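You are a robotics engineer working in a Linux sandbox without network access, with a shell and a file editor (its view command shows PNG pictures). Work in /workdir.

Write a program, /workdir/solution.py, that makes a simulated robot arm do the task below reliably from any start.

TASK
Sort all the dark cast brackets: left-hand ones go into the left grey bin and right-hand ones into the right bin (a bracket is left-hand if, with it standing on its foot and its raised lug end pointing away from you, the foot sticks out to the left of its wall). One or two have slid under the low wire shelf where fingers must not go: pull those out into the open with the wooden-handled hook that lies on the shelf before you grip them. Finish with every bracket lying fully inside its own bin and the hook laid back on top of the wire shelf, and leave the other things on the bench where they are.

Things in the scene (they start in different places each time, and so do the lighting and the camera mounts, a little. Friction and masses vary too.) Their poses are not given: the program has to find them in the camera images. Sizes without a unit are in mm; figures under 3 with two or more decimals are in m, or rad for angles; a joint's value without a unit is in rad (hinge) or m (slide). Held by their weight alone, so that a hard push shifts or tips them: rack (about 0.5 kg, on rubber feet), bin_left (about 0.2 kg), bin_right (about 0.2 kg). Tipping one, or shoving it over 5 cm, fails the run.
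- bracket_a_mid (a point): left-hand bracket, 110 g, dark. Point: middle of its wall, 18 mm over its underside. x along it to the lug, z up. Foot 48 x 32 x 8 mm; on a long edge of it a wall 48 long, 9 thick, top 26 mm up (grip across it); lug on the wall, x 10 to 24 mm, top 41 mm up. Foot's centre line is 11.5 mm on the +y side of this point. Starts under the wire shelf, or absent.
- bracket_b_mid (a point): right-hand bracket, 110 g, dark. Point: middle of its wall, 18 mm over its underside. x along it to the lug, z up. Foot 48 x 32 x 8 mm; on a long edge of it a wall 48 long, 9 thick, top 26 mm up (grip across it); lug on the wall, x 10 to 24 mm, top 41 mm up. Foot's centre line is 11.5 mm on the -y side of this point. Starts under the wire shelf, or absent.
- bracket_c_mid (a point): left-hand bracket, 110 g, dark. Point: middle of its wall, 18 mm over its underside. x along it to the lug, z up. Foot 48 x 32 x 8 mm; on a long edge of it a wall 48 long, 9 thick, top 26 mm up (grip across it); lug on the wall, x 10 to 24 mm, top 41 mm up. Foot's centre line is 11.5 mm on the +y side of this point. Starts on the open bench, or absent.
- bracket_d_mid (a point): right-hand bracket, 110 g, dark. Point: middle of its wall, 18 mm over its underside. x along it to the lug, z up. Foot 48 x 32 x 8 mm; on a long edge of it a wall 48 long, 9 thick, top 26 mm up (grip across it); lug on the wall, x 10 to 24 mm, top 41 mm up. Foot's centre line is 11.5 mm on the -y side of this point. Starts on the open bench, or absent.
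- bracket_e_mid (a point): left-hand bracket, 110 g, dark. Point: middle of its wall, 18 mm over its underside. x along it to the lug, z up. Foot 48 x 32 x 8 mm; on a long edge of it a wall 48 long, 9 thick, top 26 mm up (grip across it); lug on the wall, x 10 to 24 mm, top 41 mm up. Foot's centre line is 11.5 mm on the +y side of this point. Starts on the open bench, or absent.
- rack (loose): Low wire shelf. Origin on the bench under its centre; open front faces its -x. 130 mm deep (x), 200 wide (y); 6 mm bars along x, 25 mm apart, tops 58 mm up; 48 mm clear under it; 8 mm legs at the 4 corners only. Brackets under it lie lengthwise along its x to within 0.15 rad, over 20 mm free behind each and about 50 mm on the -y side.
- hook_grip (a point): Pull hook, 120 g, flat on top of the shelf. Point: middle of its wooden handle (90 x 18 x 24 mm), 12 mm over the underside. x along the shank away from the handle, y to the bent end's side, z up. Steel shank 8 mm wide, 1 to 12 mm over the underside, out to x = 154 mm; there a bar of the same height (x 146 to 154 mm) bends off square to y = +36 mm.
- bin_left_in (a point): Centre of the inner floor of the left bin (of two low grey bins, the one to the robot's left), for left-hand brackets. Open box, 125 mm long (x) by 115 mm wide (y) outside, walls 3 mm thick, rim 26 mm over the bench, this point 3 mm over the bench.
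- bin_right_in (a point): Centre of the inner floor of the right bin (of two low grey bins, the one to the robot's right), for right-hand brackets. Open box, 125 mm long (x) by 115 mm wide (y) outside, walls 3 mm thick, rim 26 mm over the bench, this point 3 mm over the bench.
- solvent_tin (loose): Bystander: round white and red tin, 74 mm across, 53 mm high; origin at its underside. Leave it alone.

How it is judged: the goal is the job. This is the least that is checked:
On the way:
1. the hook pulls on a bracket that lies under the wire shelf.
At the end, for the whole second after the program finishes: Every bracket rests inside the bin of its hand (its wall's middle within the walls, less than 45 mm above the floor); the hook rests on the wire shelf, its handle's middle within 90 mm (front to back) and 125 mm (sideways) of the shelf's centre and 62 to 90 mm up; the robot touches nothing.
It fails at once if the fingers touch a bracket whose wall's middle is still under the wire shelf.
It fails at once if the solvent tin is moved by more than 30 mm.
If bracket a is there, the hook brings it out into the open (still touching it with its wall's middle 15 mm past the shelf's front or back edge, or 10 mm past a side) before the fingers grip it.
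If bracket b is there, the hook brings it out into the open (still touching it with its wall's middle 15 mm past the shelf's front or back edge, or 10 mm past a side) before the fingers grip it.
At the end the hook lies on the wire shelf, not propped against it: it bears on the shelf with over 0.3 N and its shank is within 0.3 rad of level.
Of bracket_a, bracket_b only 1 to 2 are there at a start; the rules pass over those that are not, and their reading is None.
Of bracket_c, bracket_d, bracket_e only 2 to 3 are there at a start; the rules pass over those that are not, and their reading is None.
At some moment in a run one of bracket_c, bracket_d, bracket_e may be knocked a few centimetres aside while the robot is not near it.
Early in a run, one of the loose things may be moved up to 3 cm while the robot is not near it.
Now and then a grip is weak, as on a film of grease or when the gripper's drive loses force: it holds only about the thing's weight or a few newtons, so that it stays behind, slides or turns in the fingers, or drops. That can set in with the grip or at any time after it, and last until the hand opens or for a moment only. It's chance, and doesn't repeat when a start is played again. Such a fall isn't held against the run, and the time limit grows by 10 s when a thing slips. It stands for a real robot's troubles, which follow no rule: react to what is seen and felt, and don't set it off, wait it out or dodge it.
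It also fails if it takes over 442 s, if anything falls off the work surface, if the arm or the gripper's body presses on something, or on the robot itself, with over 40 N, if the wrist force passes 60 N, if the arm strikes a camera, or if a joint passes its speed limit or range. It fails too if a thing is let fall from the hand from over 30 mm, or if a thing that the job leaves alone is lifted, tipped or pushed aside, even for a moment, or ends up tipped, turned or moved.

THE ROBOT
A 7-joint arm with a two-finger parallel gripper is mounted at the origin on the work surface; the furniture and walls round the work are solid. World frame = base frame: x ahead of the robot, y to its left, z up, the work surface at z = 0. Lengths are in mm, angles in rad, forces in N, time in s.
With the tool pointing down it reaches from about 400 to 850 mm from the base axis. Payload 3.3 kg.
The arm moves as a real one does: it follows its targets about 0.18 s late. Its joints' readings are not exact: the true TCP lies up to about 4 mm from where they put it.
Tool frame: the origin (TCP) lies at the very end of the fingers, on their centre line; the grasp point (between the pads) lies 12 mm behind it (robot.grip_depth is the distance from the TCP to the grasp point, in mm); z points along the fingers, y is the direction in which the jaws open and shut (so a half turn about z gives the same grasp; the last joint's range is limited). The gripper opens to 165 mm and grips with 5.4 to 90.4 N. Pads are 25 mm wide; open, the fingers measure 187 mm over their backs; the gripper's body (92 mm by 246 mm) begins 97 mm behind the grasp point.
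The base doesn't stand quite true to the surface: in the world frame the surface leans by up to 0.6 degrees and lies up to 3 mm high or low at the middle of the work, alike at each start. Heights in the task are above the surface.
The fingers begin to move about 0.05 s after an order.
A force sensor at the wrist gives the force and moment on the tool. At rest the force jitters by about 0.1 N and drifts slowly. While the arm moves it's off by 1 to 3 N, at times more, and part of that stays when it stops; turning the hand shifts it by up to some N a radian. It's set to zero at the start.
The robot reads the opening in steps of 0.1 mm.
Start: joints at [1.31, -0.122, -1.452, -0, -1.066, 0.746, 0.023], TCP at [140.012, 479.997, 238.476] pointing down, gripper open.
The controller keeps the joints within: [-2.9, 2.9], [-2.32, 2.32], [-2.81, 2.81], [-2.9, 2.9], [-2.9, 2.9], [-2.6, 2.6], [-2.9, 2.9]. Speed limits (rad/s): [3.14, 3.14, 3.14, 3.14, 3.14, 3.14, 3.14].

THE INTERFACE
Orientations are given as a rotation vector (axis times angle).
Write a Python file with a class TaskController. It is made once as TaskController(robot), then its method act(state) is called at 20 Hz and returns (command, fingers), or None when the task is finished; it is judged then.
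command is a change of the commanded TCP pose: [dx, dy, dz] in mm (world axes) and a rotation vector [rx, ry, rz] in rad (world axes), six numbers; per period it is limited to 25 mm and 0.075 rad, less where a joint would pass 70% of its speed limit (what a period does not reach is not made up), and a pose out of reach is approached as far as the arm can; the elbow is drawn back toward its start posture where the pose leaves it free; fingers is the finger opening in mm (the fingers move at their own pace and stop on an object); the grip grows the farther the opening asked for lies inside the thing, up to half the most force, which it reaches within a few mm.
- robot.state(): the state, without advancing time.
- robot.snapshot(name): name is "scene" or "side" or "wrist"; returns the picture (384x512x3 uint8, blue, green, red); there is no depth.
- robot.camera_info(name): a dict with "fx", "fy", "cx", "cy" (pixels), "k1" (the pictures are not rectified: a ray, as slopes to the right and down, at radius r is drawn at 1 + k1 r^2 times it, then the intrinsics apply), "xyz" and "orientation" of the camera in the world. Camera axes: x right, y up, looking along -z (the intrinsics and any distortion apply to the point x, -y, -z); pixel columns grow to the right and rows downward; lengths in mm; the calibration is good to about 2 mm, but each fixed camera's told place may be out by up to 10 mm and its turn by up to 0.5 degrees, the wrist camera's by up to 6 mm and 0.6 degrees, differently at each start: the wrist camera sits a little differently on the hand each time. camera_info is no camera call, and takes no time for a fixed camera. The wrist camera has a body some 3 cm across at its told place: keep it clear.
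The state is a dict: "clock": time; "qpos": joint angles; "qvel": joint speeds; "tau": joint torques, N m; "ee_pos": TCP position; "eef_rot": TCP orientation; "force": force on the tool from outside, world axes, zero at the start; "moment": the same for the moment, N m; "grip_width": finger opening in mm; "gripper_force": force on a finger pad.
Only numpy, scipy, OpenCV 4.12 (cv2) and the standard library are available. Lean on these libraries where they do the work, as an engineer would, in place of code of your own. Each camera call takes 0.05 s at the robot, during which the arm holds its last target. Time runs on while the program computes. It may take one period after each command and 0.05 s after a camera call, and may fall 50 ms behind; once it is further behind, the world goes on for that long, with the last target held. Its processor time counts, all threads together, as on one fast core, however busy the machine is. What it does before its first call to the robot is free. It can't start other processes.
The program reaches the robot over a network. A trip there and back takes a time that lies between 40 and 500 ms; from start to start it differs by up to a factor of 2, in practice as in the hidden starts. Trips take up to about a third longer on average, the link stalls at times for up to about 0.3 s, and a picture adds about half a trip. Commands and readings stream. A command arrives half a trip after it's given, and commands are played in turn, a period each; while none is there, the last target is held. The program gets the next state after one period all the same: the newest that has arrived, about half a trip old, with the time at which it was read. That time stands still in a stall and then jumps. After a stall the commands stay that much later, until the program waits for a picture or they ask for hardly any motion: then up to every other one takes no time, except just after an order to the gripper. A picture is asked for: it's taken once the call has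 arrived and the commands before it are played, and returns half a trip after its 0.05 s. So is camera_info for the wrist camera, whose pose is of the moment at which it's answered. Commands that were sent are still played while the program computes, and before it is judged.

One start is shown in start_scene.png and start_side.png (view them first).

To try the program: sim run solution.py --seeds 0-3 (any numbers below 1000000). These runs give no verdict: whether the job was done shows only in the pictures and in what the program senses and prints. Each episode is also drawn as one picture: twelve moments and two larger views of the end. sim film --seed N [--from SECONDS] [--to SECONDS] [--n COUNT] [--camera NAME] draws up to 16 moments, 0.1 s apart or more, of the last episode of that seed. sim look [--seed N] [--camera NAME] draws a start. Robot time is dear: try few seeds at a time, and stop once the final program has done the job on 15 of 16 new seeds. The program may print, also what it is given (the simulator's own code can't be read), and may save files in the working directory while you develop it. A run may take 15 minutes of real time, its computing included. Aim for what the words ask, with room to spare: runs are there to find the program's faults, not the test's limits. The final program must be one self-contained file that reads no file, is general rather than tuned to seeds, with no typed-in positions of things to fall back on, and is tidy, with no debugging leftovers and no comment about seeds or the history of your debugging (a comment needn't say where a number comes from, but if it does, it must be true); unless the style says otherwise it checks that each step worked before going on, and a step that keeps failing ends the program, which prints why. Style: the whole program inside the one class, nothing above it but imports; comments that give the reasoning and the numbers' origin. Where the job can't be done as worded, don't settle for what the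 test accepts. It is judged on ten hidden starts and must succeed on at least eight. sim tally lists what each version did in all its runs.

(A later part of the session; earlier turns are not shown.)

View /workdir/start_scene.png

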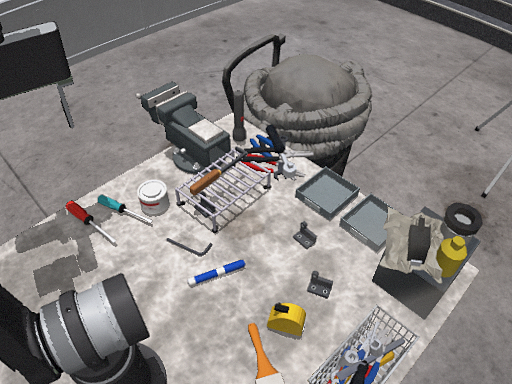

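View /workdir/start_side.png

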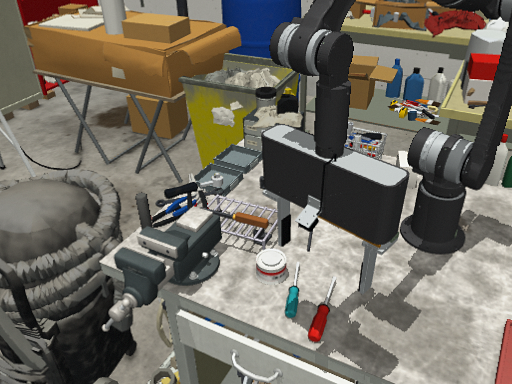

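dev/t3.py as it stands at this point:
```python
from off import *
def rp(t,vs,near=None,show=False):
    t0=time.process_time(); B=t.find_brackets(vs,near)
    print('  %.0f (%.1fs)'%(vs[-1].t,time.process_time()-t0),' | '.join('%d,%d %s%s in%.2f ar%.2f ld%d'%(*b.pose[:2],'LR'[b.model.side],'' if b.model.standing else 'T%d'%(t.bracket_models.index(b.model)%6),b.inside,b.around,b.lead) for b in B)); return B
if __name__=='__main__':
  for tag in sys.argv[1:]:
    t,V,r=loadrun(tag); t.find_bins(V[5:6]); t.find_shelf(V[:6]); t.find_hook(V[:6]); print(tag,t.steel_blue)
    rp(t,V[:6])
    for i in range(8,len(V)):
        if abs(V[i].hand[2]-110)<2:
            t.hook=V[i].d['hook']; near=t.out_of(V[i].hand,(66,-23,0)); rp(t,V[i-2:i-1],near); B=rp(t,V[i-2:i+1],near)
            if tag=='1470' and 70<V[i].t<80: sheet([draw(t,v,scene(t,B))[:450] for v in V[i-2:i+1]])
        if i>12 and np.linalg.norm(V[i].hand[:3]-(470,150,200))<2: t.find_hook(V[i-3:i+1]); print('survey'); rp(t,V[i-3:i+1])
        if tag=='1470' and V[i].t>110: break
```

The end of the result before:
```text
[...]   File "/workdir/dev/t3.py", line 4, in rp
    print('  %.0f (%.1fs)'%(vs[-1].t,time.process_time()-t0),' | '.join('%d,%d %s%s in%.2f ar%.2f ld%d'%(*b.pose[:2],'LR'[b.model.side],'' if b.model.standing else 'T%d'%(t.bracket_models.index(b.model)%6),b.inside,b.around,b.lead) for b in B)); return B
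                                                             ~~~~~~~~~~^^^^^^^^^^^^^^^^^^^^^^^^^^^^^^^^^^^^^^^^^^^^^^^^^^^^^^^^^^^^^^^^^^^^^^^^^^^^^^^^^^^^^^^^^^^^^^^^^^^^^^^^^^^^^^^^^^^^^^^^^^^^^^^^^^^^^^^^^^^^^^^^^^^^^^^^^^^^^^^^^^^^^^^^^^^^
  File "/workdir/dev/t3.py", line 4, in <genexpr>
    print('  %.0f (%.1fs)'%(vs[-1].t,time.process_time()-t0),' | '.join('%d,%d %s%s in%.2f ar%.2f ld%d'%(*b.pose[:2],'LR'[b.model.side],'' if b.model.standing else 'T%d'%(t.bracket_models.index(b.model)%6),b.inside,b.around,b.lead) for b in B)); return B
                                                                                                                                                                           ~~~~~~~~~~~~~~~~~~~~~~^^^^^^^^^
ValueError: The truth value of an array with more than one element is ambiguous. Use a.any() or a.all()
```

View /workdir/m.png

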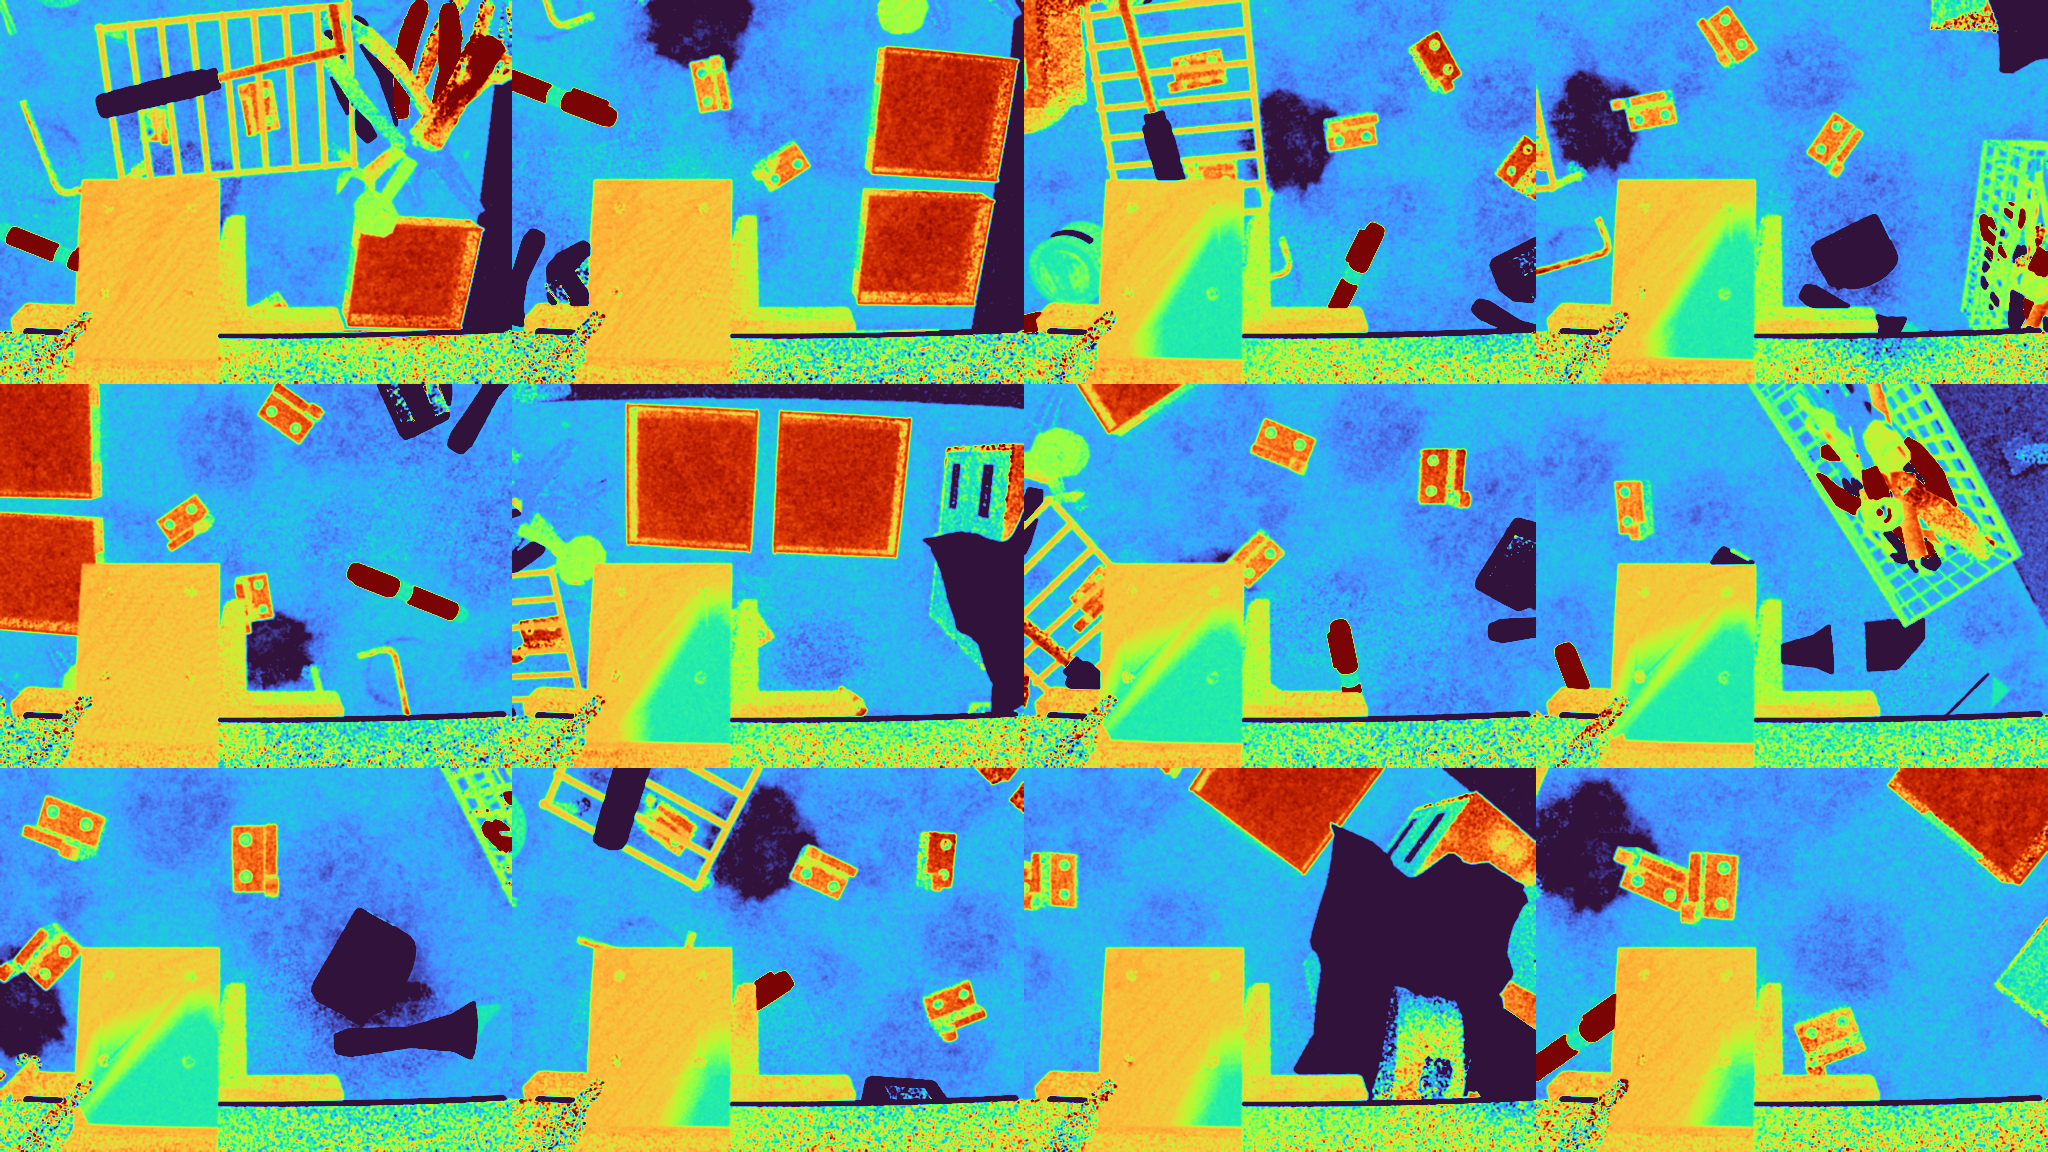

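```bash
cd /workdir; sed -i 's/(t.bracket_models.index(b.model)%6)/([m is b.model for m in t.bracket_models].index(True)%6)/' dev/t3.py; cat >> dev/off.py <<'E'
def crop(t,v,B,c=None):
    import copy
    u,w=t.project(v,np.array([np.r_[(B[0].pose if c is None else c)[:2],12]]))[0].astype(int); o=[]
    for im in (v.image,(t.steel_evidence(v)[1][...,None]*80+80+t.hole_evidence(v)[1][...,None]*(0,0,150)).clip(0,255).astype(np.uint8)):
        x=copy.copy(v); x.image=im; d=draw(t,x,[(b.model.parts,b.pose,(0,255,0)) for b in B],3); d=cv2.copyMakeBorder(d,600,600,600,600,0)
        o.append(d[max(w*3+450,0):w*3+750,max(u*3+450,0):u*3+750] if 0<u<512 and 0<w<384 else np.zeros((300,300,3),np.uint8))
    return np.vstack(o)
E
sed -i "s/sheet(\[draw(t,v,scene(t,B))\[:450\] for v in V\[i-2:i+1\]\])/sheet([crop(t,v,B) for v in V[i-2:i+1]]+[crop(t,v,B0) for v in V[6:9]],6)/; s/^    rp(t,V\[:6\])/    rp(t,V[:6]); B0=t.find_brackets(V[6:9],V[8].hand+(60,0,0,0,0,0))/" dev/t3.py; python3 dev/t3.py 1470 5353 1382 6212
```

View /workdir/m.png

```text
1470 0.1107136607170105
  24 (6.6s) 501,-10 L in0.61 ar-1.00 ld120 | 406,-114 R in0.71 ar-1.00 ld54 | 444,64 L in0.55 ar-1.00 ld87 | 490,204 R in0.78 ar-1.00 ld21 | 403,196 L in0.88 ar-1.00 ld15
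  31 (0.3s) 406,-114 R in0.71 ar-1.00 ld206
  36 (0.4s) 406,-114 R in0.64 ar-1.00 ld244
  39 (0.3s) 444,63 L in0.70 ar-1.00 ld33 | 501,-10 L in0.52 ar-1.00 ld2
  44 (2.4s) 444,63 L in0.70 ar-0.54 ld85
survey
  55 (3.1s) 454,29 L in0.65 ar-1.00 ld102 | 443,65 L in0.63 ar-1.00 ld36 | 406,-114 R in0.70 ar-1.00 ld65 | 490,203 R in0.74 ar-1.00 ld27 | 404,196 L in0.87 ar-1.00 ld10
  61 (0.2s) 406,-114 R in0.70 ar-1.00 ld214
  67 (0.3s) 406,-114 R in0.64 ar-1.00 ld255
  71 (1.3s) 454,31 L in0.59 ar-1.00 ld71 | 443,65 L in0.60 ar-1.00 ld31 | 377,-36 LT5 in0.58 ar-0.77 ld8
  75 (0.7s) 455,29 L in0.66 ar-1.00 ld104 | 444,65 L in0.68 ar-1.00 ld30
survey
  86 (4.0s) 454,29 L in0.66 ar-1.00 ld96 | 442,65 L in0.64 ar-1.00 ld28 | 406,-114 R in0.70 ar-1.00 ld62 | 490,203 R in0.74 ar-1.00 ld25 | 404,196 L in0.87 ar-1.00 ld11
  91 (0.2s) 406,-114 R in0.74 ar-1.00 ld208
  97 (0.4s) 406,-114 R in0.64 ar-1.00 ld257
  101 (1.2s) 454,31 L in0.58 ar-1.00 ld54 | 443,65 L in0.63 ar-1.00 ld14 | 378,-19 L in0.58 ar-0.89 ld13
  105 (0.7s) 443,64 L in0.70 ar-1.00 ld34 | 455,29 L in0.66 ar-1.00 ld110
5353 0.13613328337669373
  23 (24.1s) 501,-28 L in0.83 ar-1.00 ld418 | 430,54 R in0.82 ar-1.00 ld91 | 646,175 R in0.85 ar0.34 ld37 | 495,221 L in0.81 ar-1.00 ld42 | 537,336 L in1.00 ar1.00 ld1651 | 363,-305 R in0.76 ar0.57 ld103 | 268,-307 L in0.62 ar-0.08 ld145 | 388,212 R in0.86 ar-0.99 ld12
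  31 (0.9s) 501,-28 L in0.86 ar-1.00 ld26 | 430,55 R in0.80 ar-1.00 ld11 | 328,-40 RT4 in0.95 ar-0.75 ld7
  34 (3.7s) 501,-27 L in0.84 ar-1.00 ld619 | 430,54 R in0.84 ar-1.00 ld192 | 417,-59 L in0.85 ar-0.99 ld417
  56 (0.6s) 501,-27 L in0.82 ar-1.00 ld28 | 417,-58 L in0.86 ar-0.90 ld45
  61 (4.6s) 501,-28 L in0.85 ar-1.00 ld304 | 416,-58 L in0.87 ar-0.97 ld305
  94 (0.7s) 416,-59 L in0.85 ar-1.00 ld232
  99 (3.7s) 416,-58 L in0.85 ar-1.00 ld325
survey
  128 (11.7s) 619,134 R in0.80 ar-0.05 ld65 | 330,-317 R in0.75 ar0.22 ld59 | 384,-283 L in0.61 ar0.19 ld8 | 495,221 L in0.81 ar-1.00 ld33 | 266,-291 L in0.56 ar0.33 ld149 | 388,212 R in0.87 ar-0.99 ld15
  201 (0.4s) 504,92 L in0.84 ar-1.00 ld212 | 398,83 R in0.83 ar-1.00 ld21
  205 (5.3s) 505,92 L in0.83 ar-1.00 ld280 | 399,84 R in0.83 ar-1.00 ld252 | 624,160 R in0.75 ar0.28 ld36
  229 (0.7s) 400,84 R in0.83 ar-1.00 ld209
  233 (1.7s) 400,83 R in0.84 ar-1.00 ld288
survey
  263 (10.2s) 618,133 R in0.80 ar-0.11 ld108 | 332,-317 L in0.75 ar0.26 ld58 | 385,-280 R in0.63 ar-0.45 ld35 | 271,-288 L in0.55 ar0.27 ld154
1382 0.16144819557666779
  25 (7.3s) 499,-23 R in0.79 ar-1.00 ld420 | 434,60 L in0.76 ar-1.00 ld172 | 409,-122 R in0.82 ar-1.00 ld14 | 479,208 R in0.82 ar-1.00 ld51 | 392,215 L in0.92 ar-1.00 ld11
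  31 (1.1s) 499,-22 R in0.82 ar-1.00 ld16 | 433,60 L in0.72 ar-1.00 ld26
  36 (2.7s) 435,59 L in0.79 ar-1.00 ld309 | 500,-22 R in0.82 ar-1.00 ld56
  64 (0.3s) 381,-89 L in0.80 ar-1.00 ld272
  68 (0.9s) 381,-89 L in0.80 ar-1.00 ld360
  95 (0.4s) 500,-22 R in0.79 ar-1.00 ld220
  100 (1.5s) 499,-22 R in0.80 ar-1.00 ld249
  202 (0.6s) 393,77 L in0.84 ar-1.00 ld25 | 474,75 R in0.76 ar-1.00 ld30
  207 (3.4s) 474,76 R in0.79 ar-1.00 ld219 | 393,77 L in0.81 ar-1.00 ld93
  236 (0.8s) 393,77 L in0.74 ar-1.00 ld25
  240 (1.4s) 393,77 L in0.82 ar-1.00 ld86
survey
  288 (1.5s) 
6212 0.12301342934370041
  26 (7.0s) 490,-23 L in0.68 ar-1.00 ld105 | 413,-115 L in0.85 ar-1.00 ld93 | 488,231 L in0.83 ar-1.00 ld38
  33 (0.7s) 413,-114 L in0.84 ar-1.00 ld194
  39 (2.1s) 412,-114 L in0.85 ar-1.00 ld258
  64 (0.5s) 543,-9 L in0.83 ar-1.00 ld174
  69 (0.9s) 543,-9 L in0.82 ar-1.00 ld244
  152 (0.3s) 482,87 L in0.80 ar-1.00 ld176
  157 (0.9s) 483,89 L in0.81 ar-1.00 ld204
survey
  192 (1.9s) 616,134 R in0.56 ar-0.47 ld72
```

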